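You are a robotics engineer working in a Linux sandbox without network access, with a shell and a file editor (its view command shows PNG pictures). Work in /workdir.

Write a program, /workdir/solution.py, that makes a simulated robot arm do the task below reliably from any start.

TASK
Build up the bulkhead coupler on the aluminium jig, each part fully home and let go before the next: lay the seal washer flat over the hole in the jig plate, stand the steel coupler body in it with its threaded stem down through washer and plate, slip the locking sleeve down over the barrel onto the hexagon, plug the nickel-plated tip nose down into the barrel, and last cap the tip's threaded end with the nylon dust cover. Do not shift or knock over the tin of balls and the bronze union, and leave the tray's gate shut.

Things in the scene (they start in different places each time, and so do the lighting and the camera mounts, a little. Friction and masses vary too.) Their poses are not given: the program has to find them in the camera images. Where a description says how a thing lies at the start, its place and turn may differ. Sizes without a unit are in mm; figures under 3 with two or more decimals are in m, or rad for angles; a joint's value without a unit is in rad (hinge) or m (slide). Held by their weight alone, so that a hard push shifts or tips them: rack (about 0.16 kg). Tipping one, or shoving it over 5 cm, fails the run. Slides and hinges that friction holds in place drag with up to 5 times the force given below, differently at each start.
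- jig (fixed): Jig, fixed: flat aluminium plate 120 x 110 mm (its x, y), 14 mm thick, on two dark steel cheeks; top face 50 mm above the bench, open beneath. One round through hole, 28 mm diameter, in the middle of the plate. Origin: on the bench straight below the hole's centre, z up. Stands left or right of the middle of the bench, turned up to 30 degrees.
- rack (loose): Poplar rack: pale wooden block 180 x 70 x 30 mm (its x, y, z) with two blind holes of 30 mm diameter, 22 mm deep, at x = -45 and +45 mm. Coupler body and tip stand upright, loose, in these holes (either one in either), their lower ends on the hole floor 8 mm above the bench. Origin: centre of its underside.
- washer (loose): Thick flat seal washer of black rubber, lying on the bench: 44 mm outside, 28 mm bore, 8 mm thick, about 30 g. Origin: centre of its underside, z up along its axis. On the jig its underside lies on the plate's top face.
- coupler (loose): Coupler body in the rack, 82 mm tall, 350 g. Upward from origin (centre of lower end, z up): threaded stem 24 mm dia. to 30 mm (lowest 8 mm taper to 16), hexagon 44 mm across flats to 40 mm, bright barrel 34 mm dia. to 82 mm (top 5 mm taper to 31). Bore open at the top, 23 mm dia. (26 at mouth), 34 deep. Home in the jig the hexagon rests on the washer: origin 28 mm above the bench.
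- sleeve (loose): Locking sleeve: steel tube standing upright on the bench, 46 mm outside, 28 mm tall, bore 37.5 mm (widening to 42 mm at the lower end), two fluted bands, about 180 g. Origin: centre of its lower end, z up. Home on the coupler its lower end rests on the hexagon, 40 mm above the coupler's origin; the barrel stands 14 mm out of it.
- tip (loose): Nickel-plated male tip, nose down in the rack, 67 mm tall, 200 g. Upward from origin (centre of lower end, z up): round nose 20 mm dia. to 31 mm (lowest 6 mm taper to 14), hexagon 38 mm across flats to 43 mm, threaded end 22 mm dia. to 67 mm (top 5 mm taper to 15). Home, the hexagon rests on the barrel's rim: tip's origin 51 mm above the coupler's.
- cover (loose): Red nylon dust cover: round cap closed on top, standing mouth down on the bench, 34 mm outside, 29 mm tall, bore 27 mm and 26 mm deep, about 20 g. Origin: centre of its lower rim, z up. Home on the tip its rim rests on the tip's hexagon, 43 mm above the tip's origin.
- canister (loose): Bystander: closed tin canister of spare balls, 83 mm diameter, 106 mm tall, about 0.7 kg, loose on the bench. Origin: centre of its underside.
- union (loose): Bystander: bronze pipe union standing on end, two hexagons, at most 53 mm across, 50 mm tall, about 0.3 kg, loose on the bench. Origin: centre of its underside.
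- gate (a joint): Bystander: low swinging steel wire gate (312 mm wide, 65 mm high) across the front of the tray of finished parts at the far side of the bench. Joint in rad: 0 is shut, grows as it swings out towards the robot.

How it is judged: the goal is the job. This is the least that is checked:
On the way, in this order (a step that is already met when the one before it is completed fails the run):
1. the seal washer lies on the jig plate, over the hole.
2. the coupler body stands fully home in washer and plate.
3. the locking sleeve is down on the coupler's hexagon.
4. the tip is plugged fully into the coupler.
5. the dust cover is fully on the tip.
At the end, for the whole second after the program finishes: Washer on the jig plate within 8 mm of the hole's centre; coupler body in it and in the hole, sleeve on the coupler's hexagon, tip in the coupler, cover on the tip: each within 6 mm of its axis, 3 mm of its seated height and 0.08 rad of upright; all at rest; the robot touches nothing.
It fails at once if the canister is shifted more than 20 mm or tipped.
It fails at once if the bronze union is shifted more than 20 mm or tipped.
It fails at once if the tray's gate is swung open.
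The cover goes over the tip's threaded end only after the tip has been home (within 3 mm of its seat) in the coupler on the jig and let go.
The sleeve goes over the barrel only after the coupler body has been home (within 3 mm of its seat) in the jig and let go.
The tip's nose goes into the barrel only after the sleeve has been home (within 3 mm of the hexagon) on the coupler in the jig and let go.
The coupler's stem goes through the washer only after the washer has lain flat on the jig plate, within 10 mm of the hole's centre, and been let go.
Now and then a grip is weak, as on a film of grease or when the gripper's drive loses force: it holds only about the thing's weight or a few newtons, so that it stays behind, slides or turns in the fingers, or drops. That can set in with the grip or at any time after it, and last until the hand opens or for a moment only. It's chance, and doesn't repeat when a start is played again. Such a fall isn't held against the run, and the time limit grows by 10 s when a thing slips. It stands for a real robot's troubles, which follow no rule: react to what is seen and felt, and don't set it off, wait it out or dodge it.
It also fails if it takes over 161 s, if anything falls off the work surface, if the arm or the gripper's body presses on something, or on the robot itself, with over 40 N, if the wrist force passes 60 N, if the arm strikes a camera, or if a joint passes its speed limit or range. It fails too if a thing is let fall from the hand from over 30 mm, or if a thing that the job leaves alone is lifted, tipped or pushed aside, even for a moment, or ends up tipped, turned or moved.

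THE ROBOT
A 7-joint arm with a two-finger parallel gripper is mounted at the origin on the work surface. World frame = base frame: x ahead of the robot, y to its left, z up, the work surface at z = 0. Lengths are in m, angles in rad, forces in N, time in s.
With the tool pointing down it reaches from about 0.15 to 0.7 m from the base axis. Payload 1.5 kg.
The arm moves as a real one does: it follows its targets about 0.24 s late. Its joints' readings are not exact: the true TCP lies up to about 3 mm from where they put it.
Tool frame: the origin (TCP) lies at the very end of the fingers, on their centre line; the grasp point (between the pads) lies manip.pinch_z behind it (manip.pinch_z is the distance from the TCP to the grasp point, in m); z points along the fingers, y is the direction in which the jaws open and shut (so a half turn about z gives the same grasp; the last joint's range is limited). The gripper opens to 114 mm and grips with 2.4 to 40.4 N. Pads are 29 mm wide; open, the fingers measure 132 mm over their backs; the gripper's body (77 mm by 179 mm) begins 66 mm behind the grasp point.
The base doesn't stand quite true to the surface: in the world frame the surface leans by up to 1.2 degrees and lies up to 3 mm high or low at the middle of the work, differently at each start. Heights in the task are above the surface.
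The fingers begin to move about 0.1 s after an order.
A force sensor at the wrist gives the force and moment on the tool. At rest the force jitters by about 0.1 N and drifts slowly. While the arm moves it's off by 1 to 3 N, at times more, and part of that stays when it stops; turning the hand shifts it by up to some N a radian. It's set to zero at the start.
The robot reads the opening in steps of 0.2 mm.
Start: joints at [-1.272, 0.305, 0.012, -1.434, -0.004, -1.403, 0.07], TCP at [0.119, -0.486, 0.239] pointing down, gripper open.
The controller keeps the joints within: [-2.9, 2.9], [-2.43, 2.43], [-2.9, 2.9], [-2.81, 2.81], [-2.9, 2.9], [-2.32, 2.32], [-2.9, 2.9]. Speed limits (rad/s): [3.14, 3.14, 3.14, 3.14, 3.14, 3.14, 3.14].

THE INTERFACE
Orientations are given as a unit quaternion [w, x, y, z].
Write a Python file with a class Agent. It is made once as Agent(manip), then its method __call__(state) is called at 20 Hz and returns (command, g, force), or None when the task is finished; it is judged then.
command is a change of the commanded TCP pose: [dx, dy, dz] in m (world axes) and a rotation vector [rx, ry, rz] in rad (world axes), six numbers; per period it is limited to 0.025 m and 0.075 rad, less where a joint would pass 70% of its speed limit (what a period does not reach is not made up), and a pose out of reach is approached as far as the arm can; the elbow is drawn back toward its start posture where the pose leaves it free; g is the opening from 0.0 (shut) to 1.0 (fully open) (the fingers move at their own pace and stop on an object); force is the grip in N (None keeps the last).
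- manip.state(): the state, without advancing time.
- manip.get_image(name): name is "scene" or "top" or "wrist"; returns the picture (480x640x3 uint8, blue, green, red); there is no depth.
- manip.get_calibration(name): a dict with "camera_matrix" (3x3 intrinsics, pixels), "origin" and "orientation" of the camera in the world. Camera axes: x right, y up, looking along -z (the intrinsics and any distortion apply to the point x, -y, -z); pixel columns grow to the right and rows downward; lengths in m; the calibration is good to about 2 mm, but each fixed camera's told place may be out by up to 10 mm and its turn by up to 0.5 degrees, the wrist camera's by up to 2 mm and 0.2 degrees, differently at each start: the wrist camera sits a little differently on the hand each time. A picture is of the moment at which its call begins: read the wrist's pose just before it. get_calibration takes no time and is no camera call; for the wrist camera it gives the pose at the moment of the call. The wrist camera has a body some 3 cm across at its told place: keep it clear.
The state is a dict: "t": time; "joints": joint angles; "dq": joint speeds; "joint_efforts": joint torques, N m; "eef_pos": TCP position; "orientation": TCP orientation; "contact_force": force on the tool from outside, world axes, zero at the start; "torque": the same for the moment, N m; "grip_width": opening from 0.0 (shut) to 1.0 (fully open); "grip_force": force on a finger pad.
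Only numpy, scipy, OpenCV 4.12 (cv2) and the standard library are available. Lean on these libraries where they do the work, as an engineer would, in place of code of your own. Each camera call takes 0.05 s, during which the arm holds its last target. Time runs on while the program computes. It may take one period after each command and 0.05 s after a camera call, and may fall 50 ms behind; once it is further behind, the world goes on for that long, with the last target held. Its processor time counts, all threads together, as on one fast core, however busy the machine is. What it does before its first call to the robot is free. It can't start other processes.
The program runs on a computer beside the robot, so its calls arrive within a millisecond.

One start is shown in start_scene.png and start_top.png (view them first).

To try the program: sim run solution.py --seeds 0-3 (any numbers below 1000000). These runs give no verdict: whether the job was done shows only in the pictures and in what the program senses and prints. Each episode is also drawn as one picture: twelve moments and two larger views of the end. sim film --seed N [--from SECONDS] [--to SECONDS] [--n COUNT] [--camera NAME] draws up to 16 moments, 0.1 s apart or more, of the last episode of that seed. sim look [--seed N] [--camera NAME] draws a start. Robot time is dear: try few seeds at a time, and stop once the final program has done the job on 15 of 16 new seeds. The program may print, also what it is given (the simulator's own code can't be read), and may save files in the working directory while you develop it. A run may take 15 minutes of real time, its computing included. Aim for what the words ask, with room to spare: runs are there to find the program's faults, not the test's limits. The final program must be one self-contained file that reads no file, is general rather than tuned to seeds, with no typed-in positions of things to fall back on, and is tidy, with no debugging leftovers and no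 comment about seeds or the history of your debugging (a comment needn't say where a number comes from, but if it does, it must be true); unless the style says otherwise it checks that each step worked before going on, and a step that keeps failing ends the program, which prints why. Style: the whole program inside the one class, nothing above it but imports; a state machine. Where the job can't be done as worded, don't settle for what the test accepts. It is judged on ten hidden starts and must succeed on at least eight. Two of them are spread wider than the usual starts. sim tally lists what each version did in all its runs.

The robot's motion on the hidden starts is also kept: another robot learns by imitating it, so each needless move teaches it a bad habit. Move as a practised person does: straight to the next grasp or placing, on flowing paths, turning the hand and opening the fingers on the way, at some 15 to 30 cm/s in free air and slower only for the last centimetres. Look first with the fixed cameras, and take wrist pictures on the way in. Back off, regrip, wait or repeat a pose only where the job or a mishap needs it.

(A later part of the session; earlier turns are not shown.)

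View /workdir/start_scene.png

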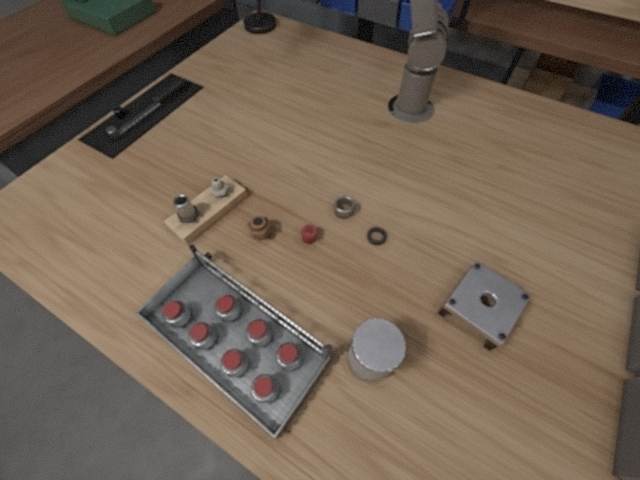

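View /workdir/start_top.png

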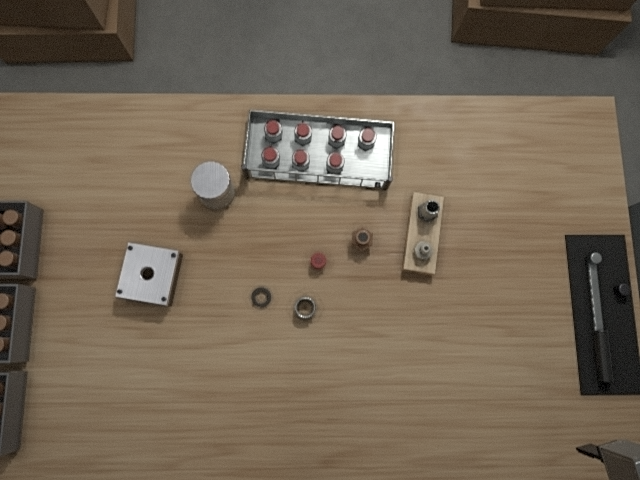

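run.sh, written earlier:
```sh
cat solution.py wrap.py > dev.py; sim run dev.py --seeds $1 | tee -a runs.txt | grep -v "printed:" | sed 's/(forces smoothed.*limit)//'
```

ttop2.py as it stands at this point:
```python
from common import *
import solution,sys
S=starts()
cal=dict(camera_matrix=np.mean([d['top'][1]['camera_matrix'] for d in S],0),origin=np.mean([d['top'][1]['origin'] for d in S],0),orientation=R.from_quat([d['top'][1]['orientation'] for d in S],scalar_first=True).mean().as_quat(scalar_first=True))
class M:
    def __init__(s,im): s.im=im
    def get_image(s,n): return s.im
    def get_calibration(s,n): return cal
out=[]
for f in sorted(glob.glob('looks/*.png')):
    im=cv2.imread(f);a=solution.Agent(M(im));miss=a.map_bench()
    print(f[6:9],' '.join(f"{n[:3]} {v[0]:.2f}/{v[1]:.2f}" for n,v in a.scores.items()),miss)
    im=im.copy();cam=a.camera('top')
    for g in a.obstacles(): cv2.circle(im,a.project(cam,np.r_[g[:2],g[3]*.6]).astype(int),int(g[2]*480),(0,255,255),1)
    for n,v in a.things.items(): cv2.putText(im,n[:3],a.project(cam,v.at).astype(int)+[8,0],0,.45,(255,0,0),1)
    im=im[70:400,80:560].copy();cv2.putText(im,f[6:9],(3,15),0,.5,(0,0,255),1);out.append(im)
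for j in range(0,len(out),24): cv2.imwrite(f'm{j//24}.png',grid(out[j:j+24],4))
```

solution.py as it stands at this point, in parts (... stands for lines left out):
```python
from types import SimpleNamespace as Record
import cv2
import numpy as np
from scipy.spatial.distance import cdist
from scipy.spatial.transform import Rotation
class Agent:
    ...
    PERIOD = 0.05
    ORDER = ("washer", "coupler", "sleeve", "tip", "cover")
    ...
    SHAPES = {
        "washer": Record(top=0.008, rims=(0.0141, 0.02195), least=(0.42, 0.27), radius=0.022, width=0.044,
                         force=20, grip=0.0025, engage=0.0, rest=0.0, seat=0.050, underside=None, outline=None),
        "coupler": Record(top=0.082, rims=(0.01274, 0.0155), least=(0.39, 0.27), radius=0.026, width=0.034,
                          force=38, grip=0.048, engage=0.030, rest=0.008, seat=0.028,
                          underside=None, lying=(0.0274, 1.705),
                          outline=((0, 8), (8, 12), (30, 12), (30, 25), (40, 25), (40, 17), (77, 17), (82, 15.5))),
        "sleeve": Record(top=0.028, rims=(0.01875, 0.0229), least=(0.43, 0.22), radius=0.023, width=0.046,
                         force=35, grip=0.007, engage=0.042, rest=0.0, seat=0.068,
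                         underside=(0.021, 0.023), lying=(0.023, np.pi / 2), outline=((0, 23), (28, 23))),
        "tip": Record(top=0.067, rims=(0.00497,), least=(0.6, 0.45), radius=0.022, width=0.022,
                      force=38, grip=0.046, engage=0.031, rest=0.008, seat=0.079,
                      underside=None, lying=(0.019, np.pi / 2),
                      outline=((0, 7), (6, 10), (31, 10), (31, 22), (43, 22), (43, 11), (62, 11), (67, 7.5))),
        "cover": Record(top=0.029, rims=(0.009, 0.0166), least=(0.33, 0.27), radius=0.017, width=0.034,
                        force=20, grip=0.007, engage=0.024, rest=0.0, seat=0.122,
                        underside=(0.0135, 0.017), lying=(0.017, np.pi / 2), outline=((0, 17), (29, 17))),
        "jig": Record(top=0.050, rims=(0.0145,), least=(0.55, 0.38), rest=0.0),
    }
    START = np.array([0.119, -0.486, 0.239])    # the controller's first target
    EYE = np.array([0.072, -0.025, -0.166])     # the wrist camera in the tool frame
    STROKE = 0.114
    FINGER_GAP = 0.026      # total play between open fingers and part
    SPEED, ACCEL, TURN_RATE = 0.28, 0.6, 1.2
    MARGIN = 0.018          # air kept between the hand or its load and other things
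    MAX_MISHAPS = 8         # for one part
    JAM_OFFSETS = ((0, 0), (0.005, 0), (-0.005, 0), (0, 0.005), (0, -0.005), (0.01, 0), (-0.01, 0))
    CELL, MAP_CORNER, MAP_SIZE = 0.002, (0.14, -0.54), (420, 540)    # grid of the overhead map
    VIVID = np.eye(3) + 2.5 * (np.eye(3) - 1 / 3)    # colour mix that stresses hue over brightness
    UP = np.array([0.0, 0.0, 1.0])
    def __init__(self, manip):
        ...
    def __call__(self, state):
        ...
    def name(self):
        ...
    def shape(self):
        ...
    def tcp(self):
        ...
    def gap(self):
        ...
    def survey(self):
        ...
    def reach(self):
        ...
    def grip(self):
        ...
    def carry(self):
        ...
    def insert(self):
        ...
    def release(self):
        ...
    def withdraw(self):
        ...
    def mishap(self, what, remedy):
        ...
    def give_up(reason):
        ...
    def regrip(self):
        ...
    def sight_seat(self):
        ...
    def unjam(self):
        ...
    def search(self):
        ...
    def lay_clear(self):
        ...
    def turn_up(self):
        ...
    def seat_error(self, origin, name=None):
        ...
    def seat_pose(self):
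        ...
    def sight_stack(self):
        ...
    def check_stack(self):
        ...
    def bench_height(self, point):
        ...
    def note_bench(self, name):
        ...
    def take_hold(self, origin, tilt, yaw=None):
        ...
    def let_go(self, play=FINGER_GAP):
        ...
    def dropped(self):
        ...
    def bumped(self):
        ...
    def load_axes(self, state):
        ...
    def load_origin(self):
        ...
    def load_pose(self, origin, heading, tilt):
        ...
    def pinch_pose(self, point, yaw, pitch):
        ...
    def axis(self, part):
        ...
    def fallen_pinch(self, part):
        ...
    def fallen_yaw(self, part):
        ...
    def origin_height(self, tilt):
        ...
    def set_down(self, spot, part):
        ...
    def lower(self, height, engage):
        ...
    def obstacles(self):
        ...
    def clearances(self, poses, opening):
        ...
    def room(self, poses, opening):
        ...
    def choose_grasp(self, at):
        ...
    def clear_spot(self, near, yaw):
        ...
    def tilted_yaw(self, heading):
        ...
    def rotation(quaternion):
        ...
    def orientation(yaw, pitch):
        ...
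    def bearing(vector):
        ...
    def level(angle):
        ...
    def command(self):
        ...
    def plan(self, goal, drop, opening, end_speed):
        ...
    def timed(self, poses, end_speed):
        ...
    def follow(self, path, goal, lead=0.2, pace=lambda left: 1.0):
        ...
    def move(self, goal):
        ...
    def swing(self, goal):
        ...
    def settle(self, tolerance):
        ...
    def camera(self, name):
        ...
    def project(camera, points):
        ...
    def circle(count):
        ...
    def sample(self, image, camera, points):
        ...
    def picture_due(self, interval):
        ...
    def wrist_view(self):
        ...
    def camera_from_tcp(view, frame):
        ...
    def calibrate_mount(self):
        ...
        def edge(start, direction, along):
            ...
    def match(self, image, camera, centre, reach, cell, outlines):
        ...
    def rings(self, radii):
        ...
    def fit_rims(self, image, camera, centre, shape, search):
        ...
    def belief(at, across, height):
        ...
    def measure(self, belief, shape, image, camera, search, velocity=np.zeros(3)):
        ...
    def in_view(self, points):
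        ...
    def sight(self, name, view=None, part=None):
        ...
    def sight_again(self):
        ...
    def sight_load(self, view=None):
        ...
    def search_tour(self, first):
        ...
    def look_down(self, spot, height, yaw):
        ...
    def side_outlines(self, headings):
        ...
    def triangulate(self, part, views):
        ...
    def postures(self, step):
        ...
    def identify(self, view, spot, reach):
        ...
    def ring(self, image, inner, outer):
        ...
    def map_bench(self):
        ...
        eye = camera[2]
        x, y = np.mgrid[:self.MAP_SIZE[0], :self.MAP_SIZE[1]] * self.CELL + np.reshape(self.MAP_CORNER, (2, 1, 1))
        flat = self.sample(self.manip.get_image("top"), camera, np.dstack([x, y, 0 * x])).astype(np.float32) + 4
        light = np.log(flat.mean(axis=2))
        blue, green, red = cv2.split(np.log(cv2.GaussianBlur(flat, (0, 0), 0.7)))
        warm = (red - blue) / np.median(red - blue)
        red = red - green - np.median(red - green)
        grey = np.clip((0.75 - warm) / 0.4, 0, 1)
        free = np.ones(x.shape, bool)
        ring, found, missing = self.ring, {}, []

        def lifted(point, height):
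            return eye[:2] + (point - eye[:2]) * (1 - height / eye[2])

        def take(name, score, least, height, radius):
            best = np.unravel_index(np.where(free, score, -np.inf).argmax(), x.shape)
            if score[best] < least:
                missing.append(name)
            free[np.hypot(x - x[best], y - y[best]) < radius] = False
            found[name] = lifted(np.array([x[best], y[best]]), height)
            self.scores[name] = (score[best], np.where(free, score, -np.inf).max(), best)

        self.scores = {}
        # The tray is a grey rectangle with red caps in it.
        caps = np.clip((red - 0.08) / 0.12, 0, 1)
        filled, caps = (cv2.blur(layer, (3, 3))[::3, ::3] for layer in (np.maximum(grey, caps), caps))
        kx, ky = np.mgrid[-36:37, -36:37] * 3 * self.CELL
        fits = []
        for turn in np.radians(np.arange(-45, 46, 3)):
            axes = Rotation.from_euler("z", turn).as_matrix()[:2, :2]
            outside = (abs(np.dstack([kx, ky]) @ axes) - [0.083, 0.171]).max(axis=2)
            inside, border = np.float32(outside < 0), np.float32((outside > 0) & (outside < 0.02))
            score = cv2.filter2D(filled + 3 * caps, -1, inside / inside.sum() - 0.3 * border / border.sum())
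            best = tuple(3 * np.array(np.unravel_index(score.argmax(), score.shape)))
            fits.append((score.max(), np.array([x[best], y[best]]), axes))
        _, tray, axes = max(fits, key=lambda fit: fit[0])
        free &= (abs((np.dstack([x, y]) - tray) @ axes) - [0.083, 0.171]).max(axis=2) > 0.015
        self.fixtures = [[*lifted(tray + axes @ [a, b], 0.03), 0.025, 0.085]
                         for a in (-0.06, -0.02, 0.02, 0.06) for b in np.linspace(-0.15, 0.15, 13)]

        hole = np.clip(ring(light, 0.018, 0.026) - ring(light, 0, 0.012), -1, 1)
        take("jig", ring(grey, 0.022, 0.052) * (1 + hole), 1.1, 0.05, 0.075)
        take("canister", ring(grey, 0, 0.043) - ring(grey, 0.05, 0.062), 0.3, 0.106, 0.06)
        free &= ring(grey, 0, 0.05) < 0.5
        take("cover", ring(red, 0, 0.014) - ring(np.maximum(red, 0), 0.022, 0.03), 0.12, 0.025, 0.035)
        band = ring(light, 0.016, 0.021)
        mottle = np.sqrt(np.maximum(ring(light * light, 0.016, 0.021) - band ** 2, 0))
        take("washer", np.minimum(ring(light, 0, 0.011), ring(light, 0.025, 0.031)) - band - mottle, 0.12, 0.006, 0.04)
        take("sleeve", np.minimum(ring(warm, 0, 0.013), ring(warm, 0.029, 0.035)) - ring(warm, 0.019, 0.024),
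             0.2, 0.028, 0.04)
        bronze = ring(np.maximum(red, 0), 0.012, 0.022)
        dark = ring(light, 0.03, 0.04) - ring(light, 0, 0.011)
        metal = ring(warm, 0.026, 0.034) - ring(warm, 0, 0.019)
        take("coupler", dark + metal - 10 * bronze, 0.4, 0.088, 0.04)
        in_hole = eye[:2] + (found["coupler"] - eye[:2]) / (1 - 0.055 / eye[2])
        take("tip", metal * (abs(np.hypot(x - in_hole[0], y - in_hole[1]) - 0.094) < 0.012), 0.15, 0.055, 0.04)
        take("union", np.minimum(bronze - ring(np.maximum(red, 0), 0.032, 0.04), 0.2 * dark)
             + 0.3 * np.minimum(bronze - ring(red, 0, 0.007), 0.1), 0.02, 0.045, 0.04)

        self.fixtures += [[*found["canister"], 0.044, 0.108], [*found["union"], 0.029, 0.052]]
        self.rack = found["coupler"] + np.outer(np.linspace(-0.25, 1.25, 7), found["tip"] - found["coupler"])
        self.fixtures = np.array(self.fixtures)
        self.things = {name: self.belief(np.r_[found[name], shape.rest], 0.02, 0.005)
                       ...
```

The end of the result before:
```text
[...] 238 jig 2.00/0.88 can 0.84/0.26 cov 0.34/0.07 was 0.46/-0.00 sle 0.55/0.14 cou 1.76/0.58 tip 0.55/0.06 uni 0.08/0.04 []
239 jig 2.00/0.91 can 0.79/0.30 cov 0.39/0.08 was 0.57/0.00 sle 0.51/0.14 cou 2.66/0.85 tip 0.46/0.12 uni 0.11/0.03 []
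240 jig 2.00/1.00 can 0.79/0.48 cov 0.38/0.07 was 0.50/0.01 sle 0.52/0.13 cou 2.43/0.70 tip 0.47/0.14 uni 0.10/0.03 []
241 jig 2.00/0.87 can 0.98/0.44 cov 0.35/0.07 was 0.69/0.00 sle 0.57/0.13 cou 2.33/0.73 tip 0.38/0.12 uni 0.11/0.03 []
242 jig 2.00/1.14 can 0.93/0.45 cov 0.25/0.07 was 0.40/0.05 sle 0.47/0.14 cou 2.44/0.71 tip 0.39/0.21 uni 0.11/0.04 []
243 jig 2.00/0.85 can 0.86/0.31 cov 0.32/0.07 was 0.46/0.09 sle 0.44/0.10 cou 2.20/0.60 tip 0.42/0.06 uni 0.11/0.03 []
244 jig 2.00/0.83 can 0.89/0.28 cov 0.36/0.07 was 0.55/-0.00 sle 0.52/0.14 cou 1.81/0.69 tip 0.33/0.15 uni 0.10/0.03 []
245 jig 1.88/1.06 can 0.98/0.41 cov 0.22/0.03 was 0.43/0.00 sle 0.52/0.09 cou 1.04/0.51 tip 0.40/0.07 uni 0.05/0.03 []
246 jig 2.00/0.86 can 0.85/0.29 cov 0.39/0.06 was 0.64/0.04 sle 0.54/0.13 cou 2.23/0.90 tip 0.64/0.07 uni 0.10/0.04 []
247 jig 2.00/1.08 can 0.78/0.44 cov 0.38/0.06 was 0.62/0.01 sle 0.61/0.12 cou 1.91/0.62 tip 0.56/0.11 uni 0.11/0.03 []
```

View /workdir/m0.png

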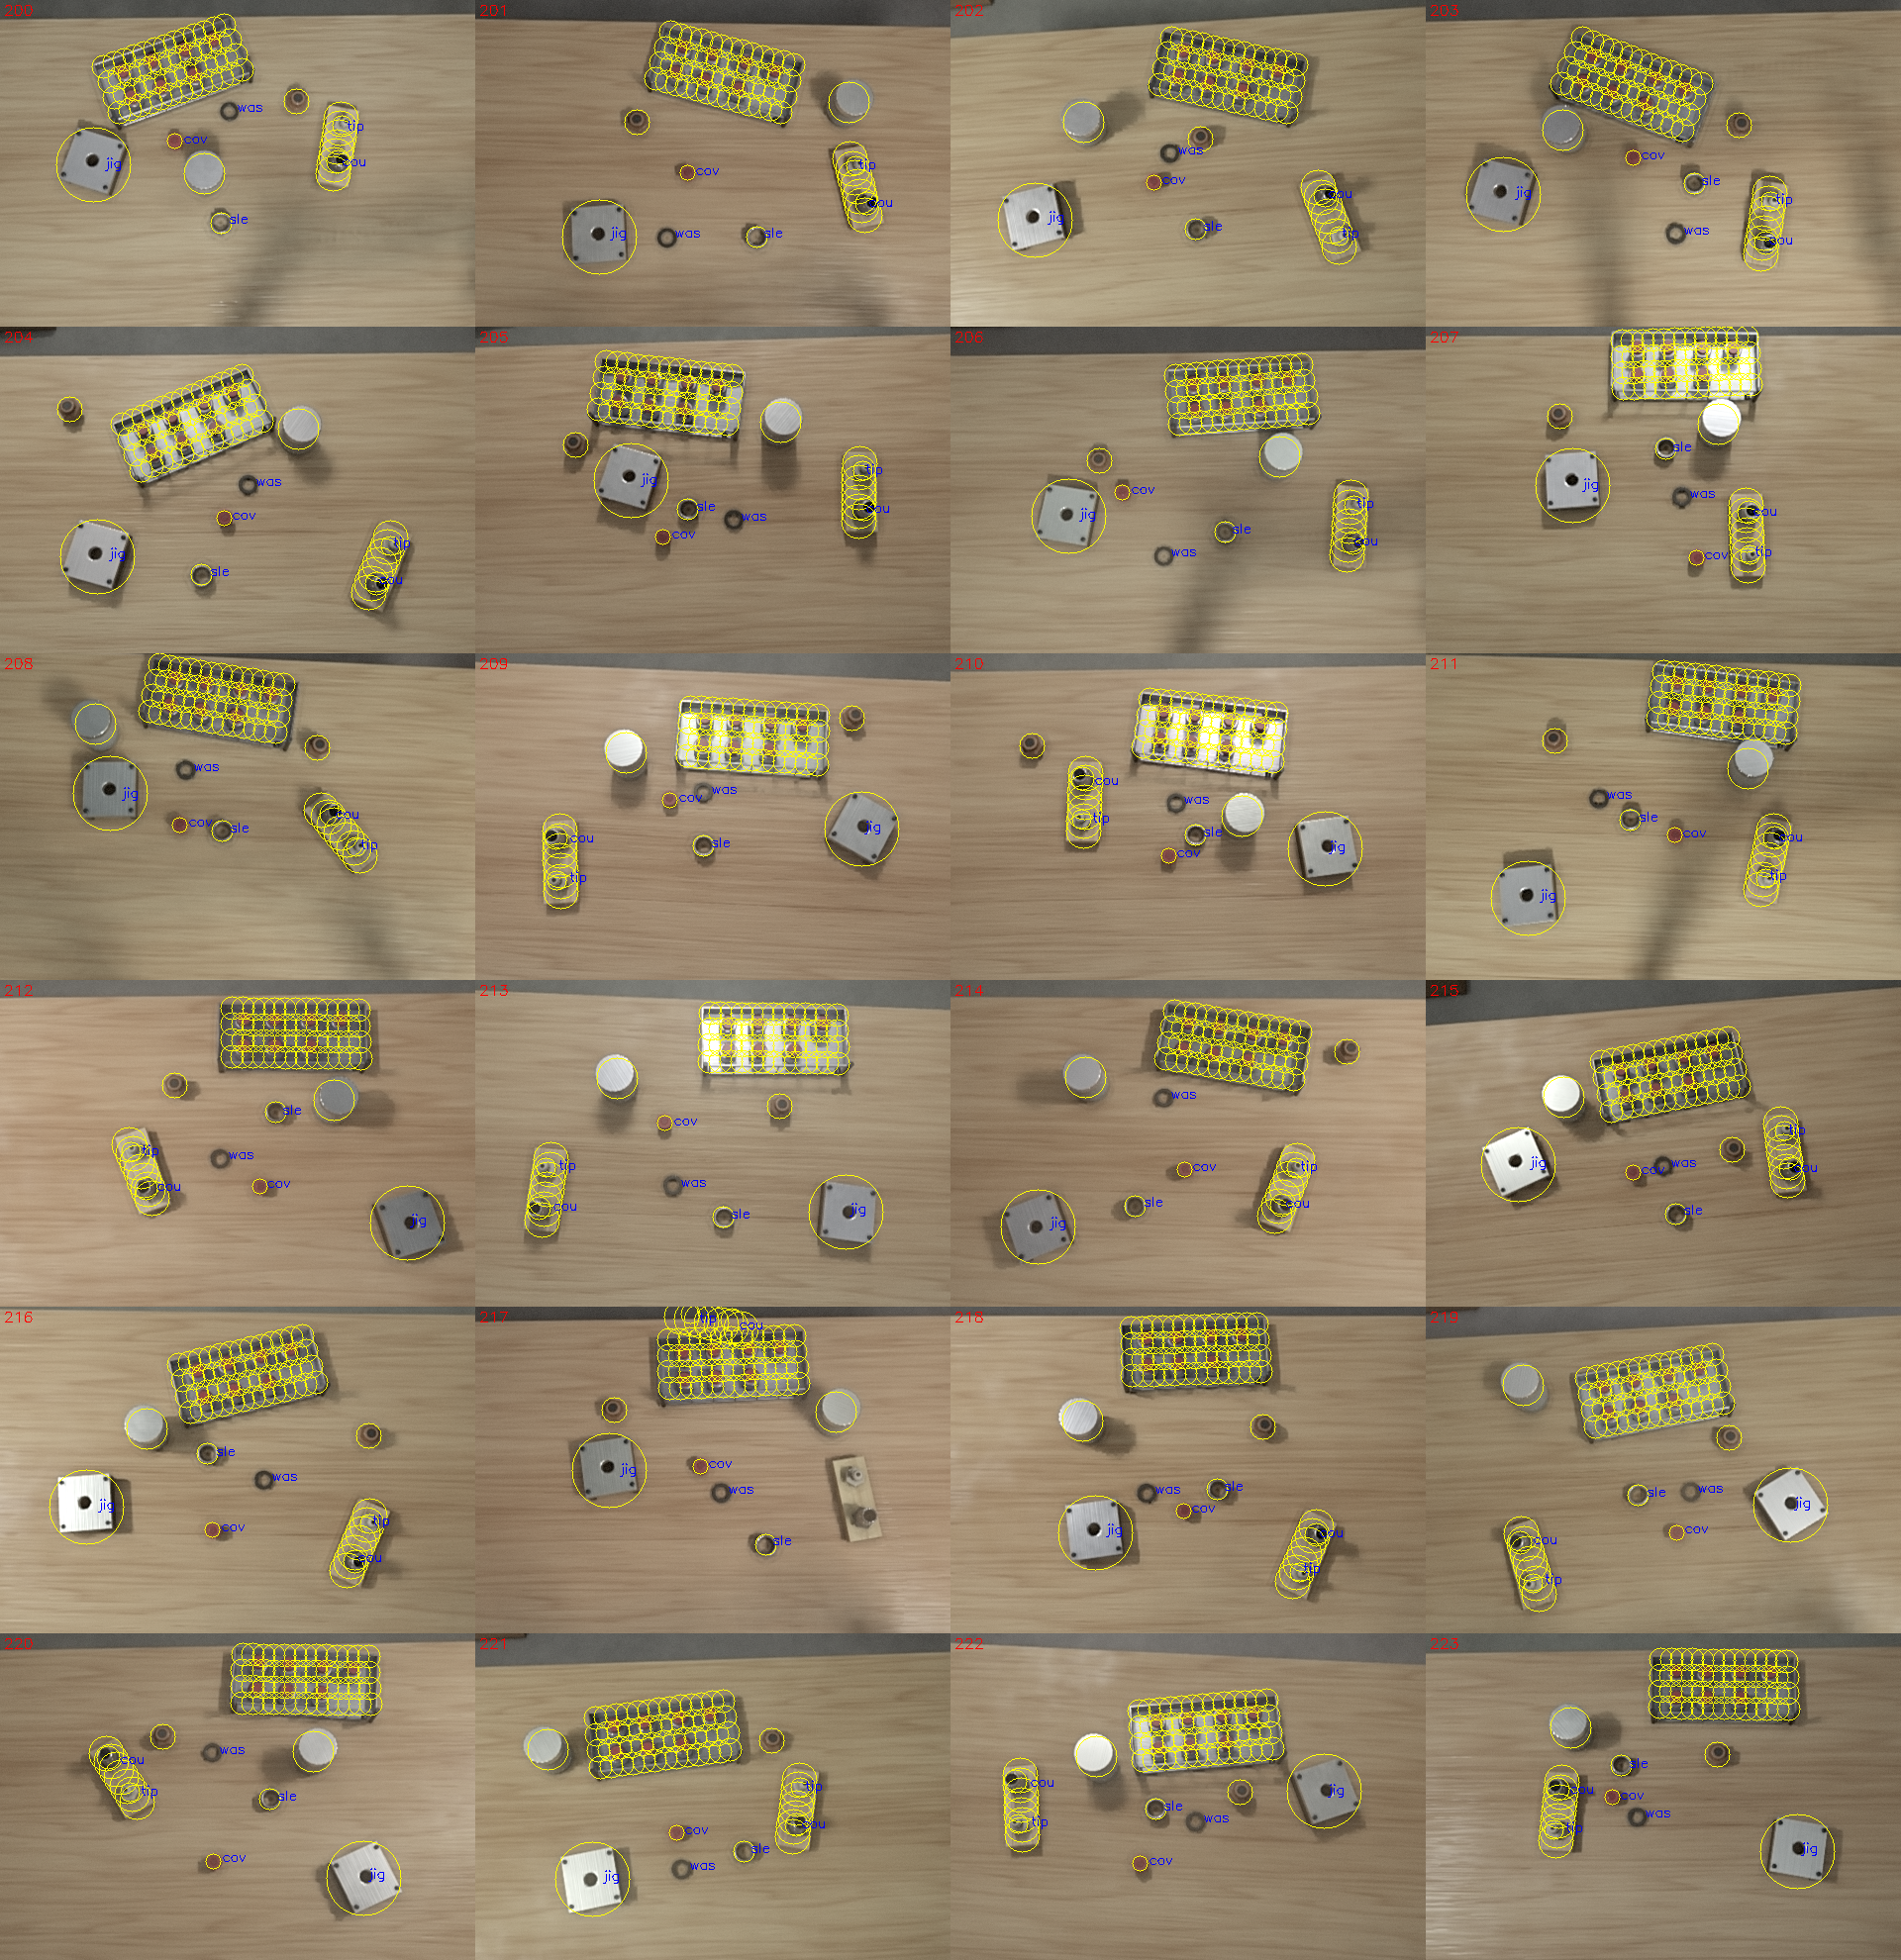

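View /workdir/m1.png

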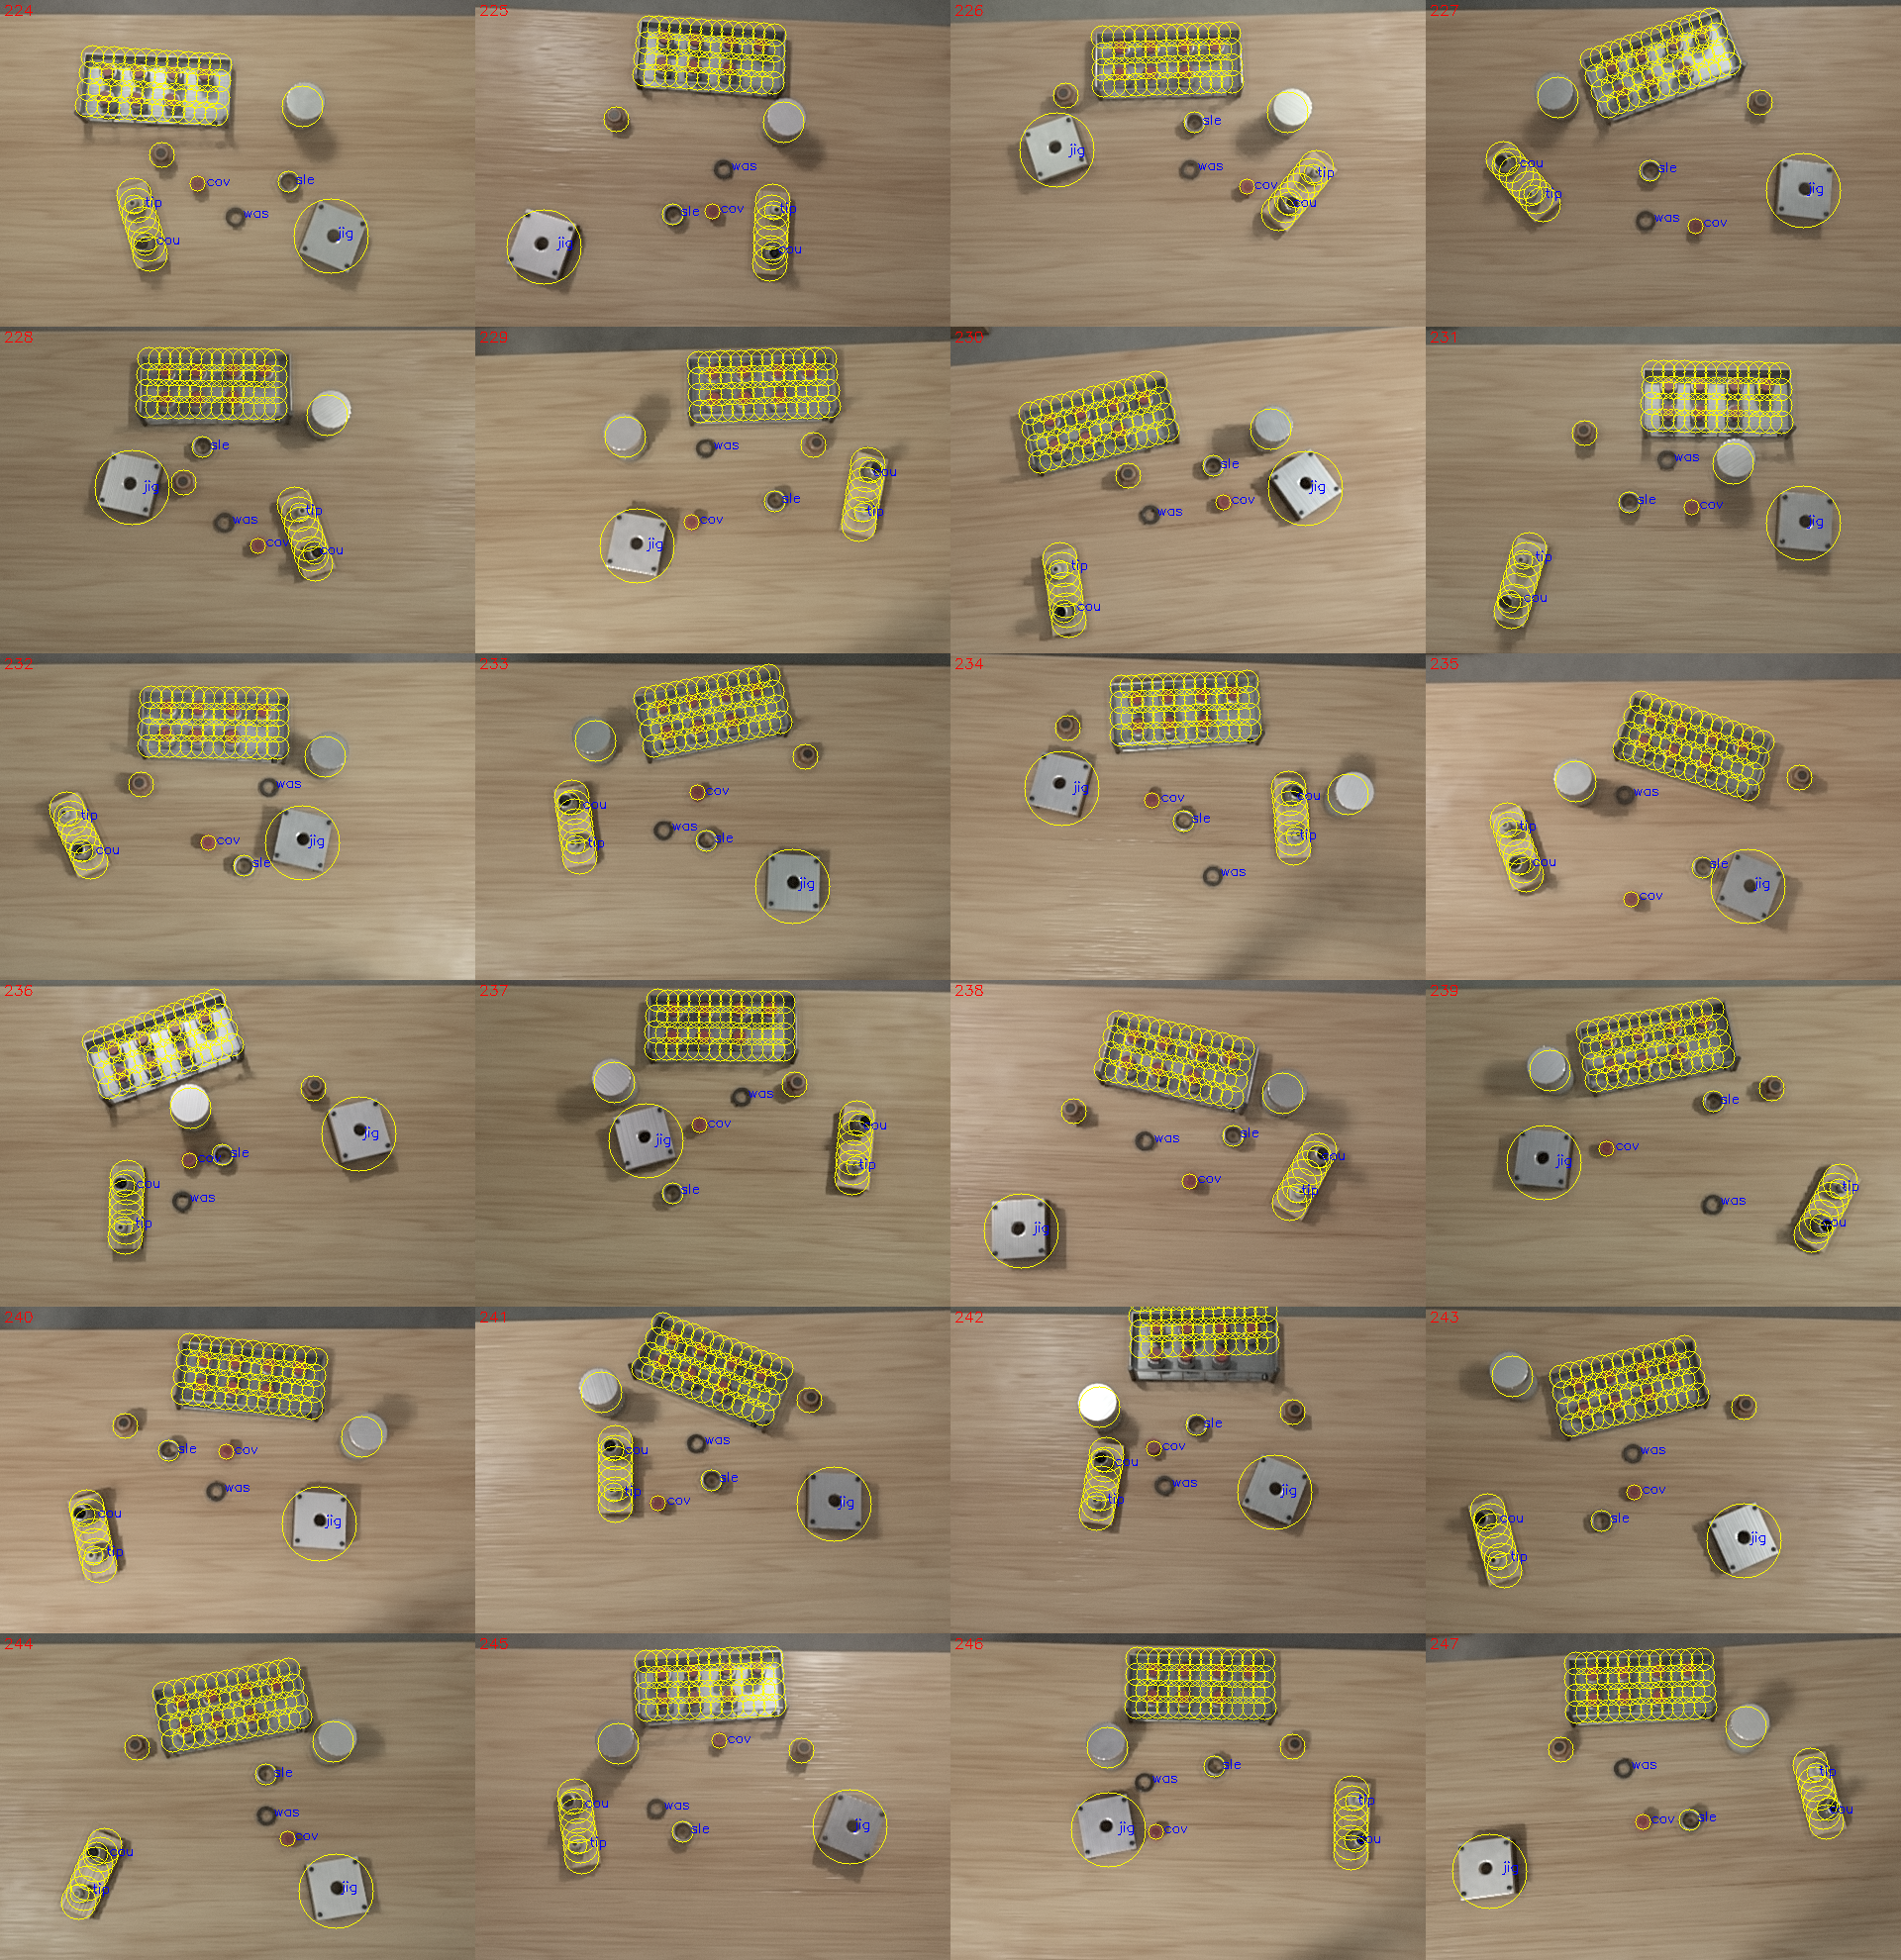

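```bash
cd /workdir && cat > t6.py <<'E'
exec(open('ttop2.py').read().split('out=[]')[0])
a=solution.Agent(None)
x,y=np.mgrid[:480,:600]*0.002+np.reshape((0.1,-0.6),(2,1,1))
for d in S:
    m=M(d['top'][0]);m.get_calibration=lambda n:d['top'][1];a.manip=m
    f=np.log(a.sample(m.im,a.camera('top'),np.dstack([x,y,0*x])).astype(float)+4);w=f[...,2]-f[...,0];w/=np.median(w)
    print([round(float(x[380+np.argmax(w[380:,j-8:j+8].mean(1)<0.5),0]),3) for j in (40,560)],d['top'][1]['origin'].round(3))
i=cv2.imread('looks/217.png');j=cv2.imread('looks/242.png')
cv2.imwrite('m.png',np.hstack([i,j,cv2.resize(i[220:340,460:580],(480,480),interpolation=cv2.INTER_CUBIC)]))
E
python3 t6.py
```

View /workdir/m.png

```text
[0.96, 0.97] [ 0.358 -0.022  1.165]
[0.958, 0.96] [ 0.339 -0.006  1.183]
[0.96, 0.972] [0.345 0.    1.191]
[0.94, 0.942] [0.354 0.004 1.185]
[0.942, 0.948] [ 0.351 -0.006  1.186]
[0.942, 0.958] [ 0.348 -0.008  1.169]
[0.954, 0.96] [ 0.321 -0.028  1.164]
[0.954, 0.95] [ 0.39  -0.017  1.18 ]
[0.954, 0.956] [0.376 0.01  1.182]
[0.964, 0.962] [0.366 0.011 1.189]
[0.946, 0.954] [ 0.391 -0.018  1.194]
[0.946, 0.94] [0.333 0.001 1.188]
[0.952, 0.954] [0.338 0.022 1.171]
[0.966, 0.972] [ 0.386 -0.007  1.192]
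[0.96, 0.95] [0.357 0.013 1.178]
[0.95, 0.958] [ 0.343 -0.013  1.185]
[0.948, 0.942] [ 0.347 -0.01   1.188]
[0.94, 0.948] [ 0.368 -0.004  1.172]
[0.954, 0.96] [ 0.339 -0.02   1.178]
[0.964, 0.966] [ 0.359 -0.016  1.178]
[0.962, 0.952] [0.355 0.033 1.189]
[0.964, 0.964] [0.39  0.029 1.18 ]
[0.95, 0.952] [ 0.348 -0.006  1.161]
[0.954, 0.958] [0.351 0.014 1.195]
```

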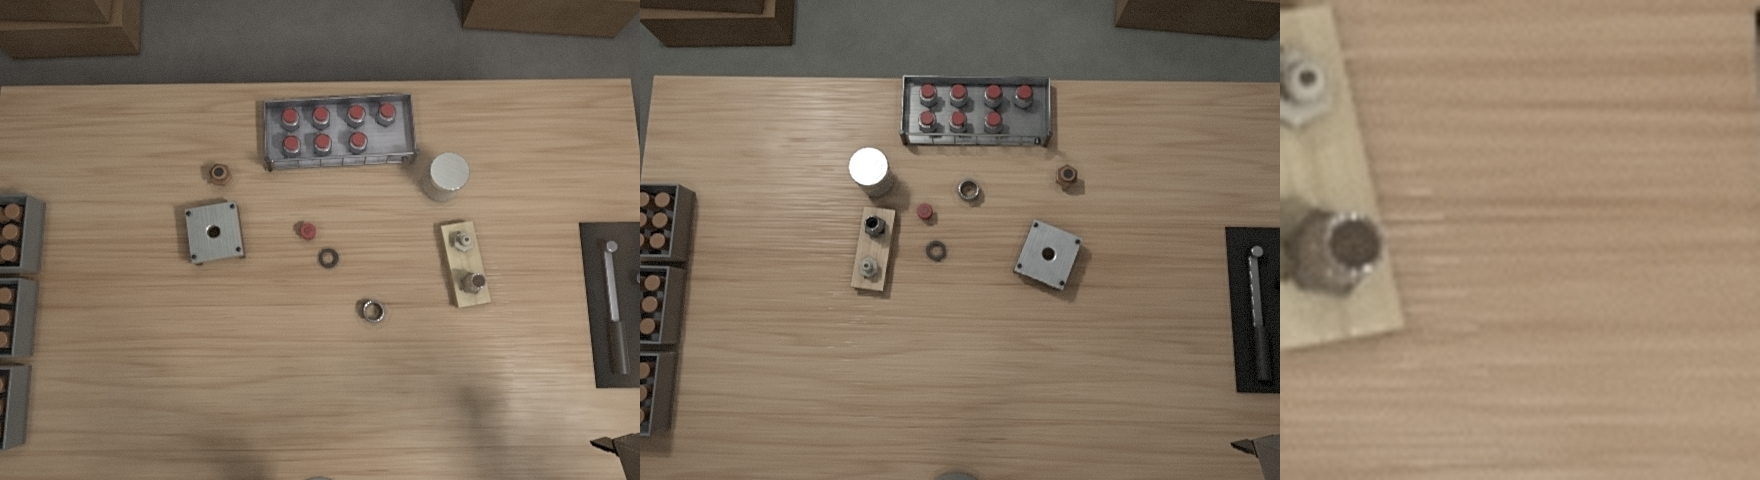

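```bash
cd /workdir && python3 - <<'E'
s=open('solution.py').read()
def rep(a,b):
    global s
    assert s.count(a)==1,(s.count(a),a)
    s=s.replace(a,b)
rep('''        grey = np.clip((0.75 - warm) / 0.4, 0, 1)
        free = np.ones(x.shape, bool)
''','''        grey = np.where(x < self.BENCH_EDGE, np.clip((0.75 - warm) / 0.4, 0, 1), 0.4)    # the floor is grey too
        free = x < self.BENCH_EDGE - 0.04
''')
rep('''    VIVID =''','''    BENCH_EDGE = 0.935      # the map shows bench up to here
    VIVID =''')
rep("self.scores[name] = (score[best], np.where(free, score, -np.inf).max(), best)","self.scores[name] = (score[best], np.where(free, score, -np.inf).max(), best, np.unravel_index(np.where(free, score, -np.inf).argmax(), x.shape))")
open('solution.py','w').write(s)
E
cat > ttop3.py <<'E'
exec(open('ttop2.py').read().split('out=[]')[0])
ms=[(f[6:9],M(cv2.imread(f))) for f in sorted(glob.glob('looks/*.png'))]
for k,d in enumerate(S):
    m=M(d['top'][0]);m.get_calibration=lambda n,d=d:d['top'][1];ms.append((str(k),m))
import collections;D=collections.defaultdict(list);out=[]
for k,m in ms:
    a=solution.Agent(m);miss=a.map_bench()
    if miss: print(k,miss)
    for n,v in a.scores.items():
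        p=np.array(v[3])*0.002+a.MAP_CORNER
        near=min({**{n:t.at[:2] for n,t in a.things.items()},'can':a.fixtures[-2,:2],'union':a.fixtures[-1,:2],'tray':a.fixtures[6,:2]}.items(),key=lambda q:np.linalg.norm(q[1]-p))
        D[n].append((round(float(v[1]/v[0]),2),k,round(float(v[0]),2),near[0],round(float(np.linalg.norm(near[1]-p)),2),p.round(2).tolist()))
    if k in('217','242','207','245','203','238','208','237'):
        im=m.im.copy();cam=a.camera('top')
        for g in a.obstacles(): cv2.circle(im,a.project(cam,np.r_[g[:2],g[3]*.6]).astype(int),int(g[2]*480),(0,255,255),1)
        out.append(im[50:380,80:560])
for n,v in D.items(): print(n,min(q[2] for q in v),*sorted(v)[-4:],sep='\n    ')
cv2.imwrite('m.png',grid(out,4))
E
python3 ttop3.py
```

View /workdir/m.png

```text
jig
    1.88
    (0.46, '239', 2.0, 'can', 0.04, [0.77, 0.27])
    (0.47, '231', 2.0, 'tray', 0.03, [0.71, -0.14])
    (0.48, '211', 2.0, 'can', 0.07, [0.75, -0.22])
    (0.51, '236', 2.0, 'tray', 0.03, [0.72, 0.14])
canister
    0.6
    (0.47, '247', 0.78, 'can', 0.02, [0.72, -0.18])
    (0.48, '219', 0.82, 'can', 0.01, [0.75, 0.3])
    (0.5, '0', 0.84, 'can', 0.01, [0.82, -0.32])
    (0.54, '208', 0.77, 'can', 0.01, [0.77, 0.31])
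cover
    0.22
    (0.27, '214', 0.23, 'union', 0.0, [0.8, -0.38])
    (0.28, '236', 0.29, 'union', 0.01, [0.7, -0.19])
    (0.3, '209', 0.22, 'union', 0.0, [0.82, -0.33])
    (0.3, '242', 0.25, 'union', 0.01, [0.71, -0.25])
washer
    0.17
    (0.2, '243', 0.46, 'sleeve', 0.01, [0.47, 0.14])
    (0.27, '211', 0.56, 'sleeve', 0.02, [0.6, 0.06])
    (0.3, '200', 0.54, 'sleeve', 0.01, [0.46, 0.03])
    (0.32, '235', 0.17, 'coupler', 0.01, [0.47, 0.31])
sleeve
    0.36
    (0.32, '237', 0.54, 'tip', 0.02, [0.52, -0.32])
    (0.36, '200', 0.36, 'coupler', 0.04, [0.62, -0.23])
    (0.39, '226', 0.51, 'coupler', 0.02, [0.47, -0.23])
    (0.45, '214', 0.38, 'coupler', 0.02, [0.43, -0.2])
coupler
    0.65
    (0.53, '226', 1.49, 'tip', 0.01, [0.57, -0.3])
    (0.55, '214', 1.13, 'tip', 0.01, [0.54, -0.25])
    (0.58, '15', 1.09, 'tip', 0.01, [0.41, -0.27])
    (0.86, '217', 0.65, 'tip', 0.02, [0.58, -0.33])
tip
    0.29
    (0.39, '223', 0.44, 'cover', 0.04, [0.57, 0.14])
    (0.46, '244', 0.33, 'coupler', 0.07, [0.4, 0.24])
    (0.53, '242', 0.39, 'cover', 0.04, [0.62, 0.11])
    (0.66, '234', 0.4, 'can', 0.02, [0.61, -0.34])
union
    0.04
    (0.65, '212', 0.05, 'jig', 0.09, [0.36, -0.46])
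    (0.67, '225', 0.07, 'jig', 0.06, [0.43, 0.3])
    (0.7, '19', 0.05, 'jig', 0.07, [0.44, -0.15])
    (0.71, '21', 0.04, 'jig', 0.06, [0.56, 0.26])
```

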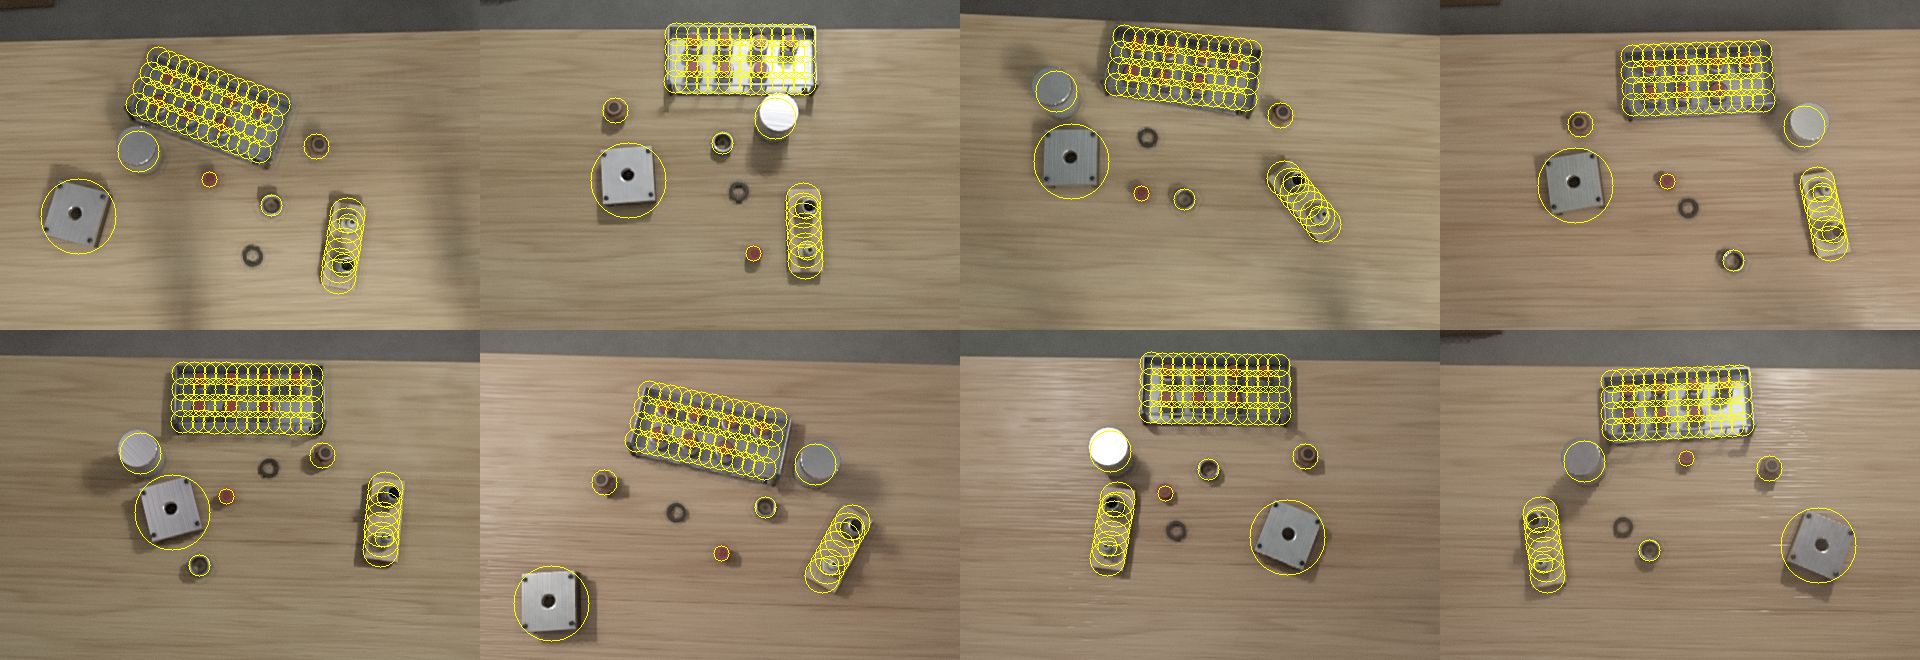

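```bash
cd /workdir && python3 - <<'E'
s=open('solution.py').read()
def rep(a,b):
    global s
    assert s.count(a)==1,(s.count(a),a)
    s=s.replace(a,b)
rep('''take("coupler", dark + metal - 10 * bronze, 0.4''','''take("coupler", 1.5 * dark + 0.6 * metal - 10 * bronze, 0.4''')
rep('''+ 0.3 * np.minimum(bronze - ring(red, 0, 0.007), 0.1), 0.02''','''+ 0.3 * np.minimum(bronze - ring(red, 0, 0.007), 0.1) - 0.08 * ring(grey, 0.016, 0.034), 0.015''')
open('solution.py','w').write(s)
E
python3 ttop3.py | tail -18
```

```text
coupler
    0.88
    (0.54, '221', 1.4, 'jig', 0.07, [0.44, 0.2])
    (0.55, '17', 1.51, 'jig', 0.06, [0.46, 0.25])
    (0.57, '19', 1.45, 'jig', 0.08, [0.45, -0.15])
    (0.72, '217', 0.88, 'tip', 0.02, [0.58, -0.33])
tip
    0.29
    (0.39, '223', 0.44, 'cover', 0.04, [0.57, 0.14])
    (0.46, '244', 0.33, 'coupler', 0.07, [0.4, 0.24])
    (0.53, '242', 0.39, 'cover', 0.04, [0.62, 0.11])
    (0.66, '234', 0.4, 'can', 0.02, [0.61, -0.34])
union
    0.04
    (0.41, '238', 0.08, 'union', 0.03, [0.64, 0.23])
    (0.47, '13', 0.06, 'union', 0.03, [0.57, 0.25])
    (0.51, '245', 0.05, 'coupler', 0.06, [0.59, 0.25])
    (0.55, '21', 0.04, 'can', 0.15, [0.62, -0.27])
```

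```bash
cd /workdir && python3 - <<'E'
s=open('solution.py').read()
def rep(a,b):
    global s
    assert s.count(a)==1,(s.count(a),a)
    s=s.replace(a,b)
rep('''1.5 * dark + 0.6 * metal - 10 * bronze, 0.4''','''1.5 * dark + 0.6 * metal - 10 * bronze - ring(grey, 0.03, 0.045), 0.4''')
open('solution.py','w').write(s)
E
python3 ttop3.py | tail -18 | head -6; for k in 235 246 210 217 236 234; do sh run.sh $k > o$k.txt & done; wait; cat o2*.txt; rm o2*.txt
```

```text
coupler
    0.88
    (0.42, '235', 1.57, 'tip', 0.01, [0.55, 0.34])
    (0.43, '214', 1.51, 'tip', 0.01, [0.54, -0.25])
    (0.47, '15', 1.35, 'tip', 0.01, [0.41, -0.27])
    (0.71, '217', 0.88, 'tip', 0.02, [0.58, -0.33])
seed 210: ran (46.29 s, 0.29 s of it while the program computed)
  peaks : {'wrist_N': 13.19, 'joint_speed': 0.28}
    LOG 30699_386c
    30.1 s: the tip slipped at the lift
    all five parts are home
     survey0@0.0 reach0@0.4 grip0@4.3 carry0@4.9 insert0@7.7 release0@8.3(3.9) reach1@8.6 grip1@12.3 carry1@12.8 insert1@16.2 release1@17.6(0.1) reach2@17.9 grip2@20.7 carry2@21.3 insert2@23.8 release2@25.5(-1.0) reach3@25.7 grip3@29.4 carry3@30.0 regrip3@30.1 grip3@30.8 carry3@31.3 insert3@34.5 release3@36.0(-0.5) reach4@36.3 grip4@39.2 carry4@39.8 insert4@42.3 release4@43.6(-0.0) withdraw4@43.9 finished4@45.0
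seed 210 drawn, picture: /workdir/pics/film_66_210.png
1 run
seed 217: ran (43.28 s, 0.28 s of it while the program computed)
  peaks : {'wrist_N': 6.64, 'joint_speed': 0.22}
    LOG 30699_165f
    all five parts are home
     survey0@0.0 reach0@0.4 grip0@4.0 carry0@4.6 insert0@6.8 release0@7.4(1.1) reach1@7.7 grip1@11.4 carry1@12.0 insert1@15.2 release1@16.6(0.1) reach2@16.9 grip2@20.0 carry2@20.6 insert2@23.1 release2@24.8(-0.7) reach3@25.0 grip3@28.7 carry3@29.3 insert3@32.5 release3@33.9(0.8) reach4@34.2 grip4@36.7 carry4@37.3 insert4@39.3 release4@40.6(0.2) withdraw4@40.9 finished4@42.0
seed 217 drawn, picture: /workdir/pics/film_65_217.png
1 run
seed 234: ran (43.68 s, 0.28 s of it while the program computed)
  peaks : {'wrist_N': 6.99, 'joint_speed': 0.3}
    LOG 30699_d16e
    4.4 s: the washer slipped at the lift
    all five parts are home
     survey0@0.0 reach0@0.4 grip0@3.7 carry0@4.2 regrip0@4.4 grip0@5.1 carry0@5.6 insert0@8.3 release0@8.7(6.3) reach1@9.0 grip1@12.5 carry1@13.1 insert1@16.2 release1@17.6(0.2) reach2@17.9 grip2@20.7 carry2@21.3 insert2@23.5 release2@25.0(1.6) reach3@25.2 grip3@28.9 carry3@29.5 insert3@32.6 release3@34.0(0.6) reach4@34.3 grip4@36.8 carry4@37.4 insert4@39.5 release4@40.9(-1.3) withdraw4@41.2 finished4@42.4
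seed 234 drawn, picture: /workdir/pics/film_67_234.png
1 run
seed 235: ran (42.97 s, 0.27 s of it while the program computed)
  peaks : {'wrist_N': 8.98, 'joint_speed': 0.45}
    LOG 30699_345f
    all five parts are home
     survey0@0.0 reach0@0.4 grip0@4.6 carry0@5.1 insert0@7.9 release0@8.6(1.3) reach1@8.9 grip1@12.3 carry1@12.9 insert1@15.9 release1@17.4(-1.0) reach2@17.7 grip2@20.0 carry2@20.6 insert2@22.5 release2@24.0(1.2) reach3@24.3 grip3@28.0 carry3@28.6 insert3@31.8 release3@33.2(-0.6) reach4@33.5 grip4@36.2 carry4@36.8 insert4@39.0 release4@40.2(0.3) withdraw4@40.5 finished4@41.7
seed 235 drawn, picture: /workdir/pics/film_64_235.png
1 run
seed 236: ran (46.53 s, 0.28 s of it while the program computed)
  peaks : {'wrist_N': 8.27, 'joint_speed': 0.4}
    LOG 30699_4b3a
    38.5 s: the cover slipped at the lift
    all five parts are home
     survey0@0.0 reach0@0.4 grip0@4.1 carry0@4.7 insert0@7.5 release0@8.2(0.3) reach1@8.5 grip1@12.1 carry1@12.7 insert1@15.8 release1@17.3(-0.2) reach2@17.6 grip2@20.4 carry2@21.0 insert2@23.3 release2@25.0(-0.8) reach3@25.2 grip3@28.9 carry3@29.5 insert3@32.8 release3@34.3(-0.9) reach4@34.6 grip4@37.6 carry4@38.3 regrip4@38.5 grip4@39.3 carry4@39.9 insert4@42.5 release4@43.8(-0.4) withdraw4@44.1 finished4@45.2
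seed 236 drawn, picture: /workdir/pics/film_62_236.png
1 run
seed 246: ran (45.53 s, 0.23 s of it while the program computed)
  peaks : {'wrist_N': 11.39, 'joint_speed': 0.21}
    LOG 30699_80dc
    29.1 s: the tip slipped at the lift
    30.5 s: the tip slipped at the lift
    all five parts are home
     survey0@0.0 reach0@0.4 grip0@4.6 carry0@5.2 insert0@7.1 release0@7.9(2.5) reach1@8.2 grip1@11.8 carry1@12.4 insert1@15.6 release1@17.0(-0.0) reach2@17.3 grip2@20.0 carry2@20.6 insert2@22.8 release2@24.4(-0.3) reach3@24.7 grip3@28.4 carry3@29.0 regrip3@29.1 grip3@29.8 carry3@30.3 regrip3@30.5 grip3@31.2 carry3@31.9 insert3@35.1 release3@36.5(-0.4) reach4@36.8 grip4@39.0 carry4@39.6 insert4@41.5 release4@42.8(0.5) withdraw4@43.1 finished4@44.2
seed 246 drawn, picture: /workdir/pics/film_63_246.png
1 run
```

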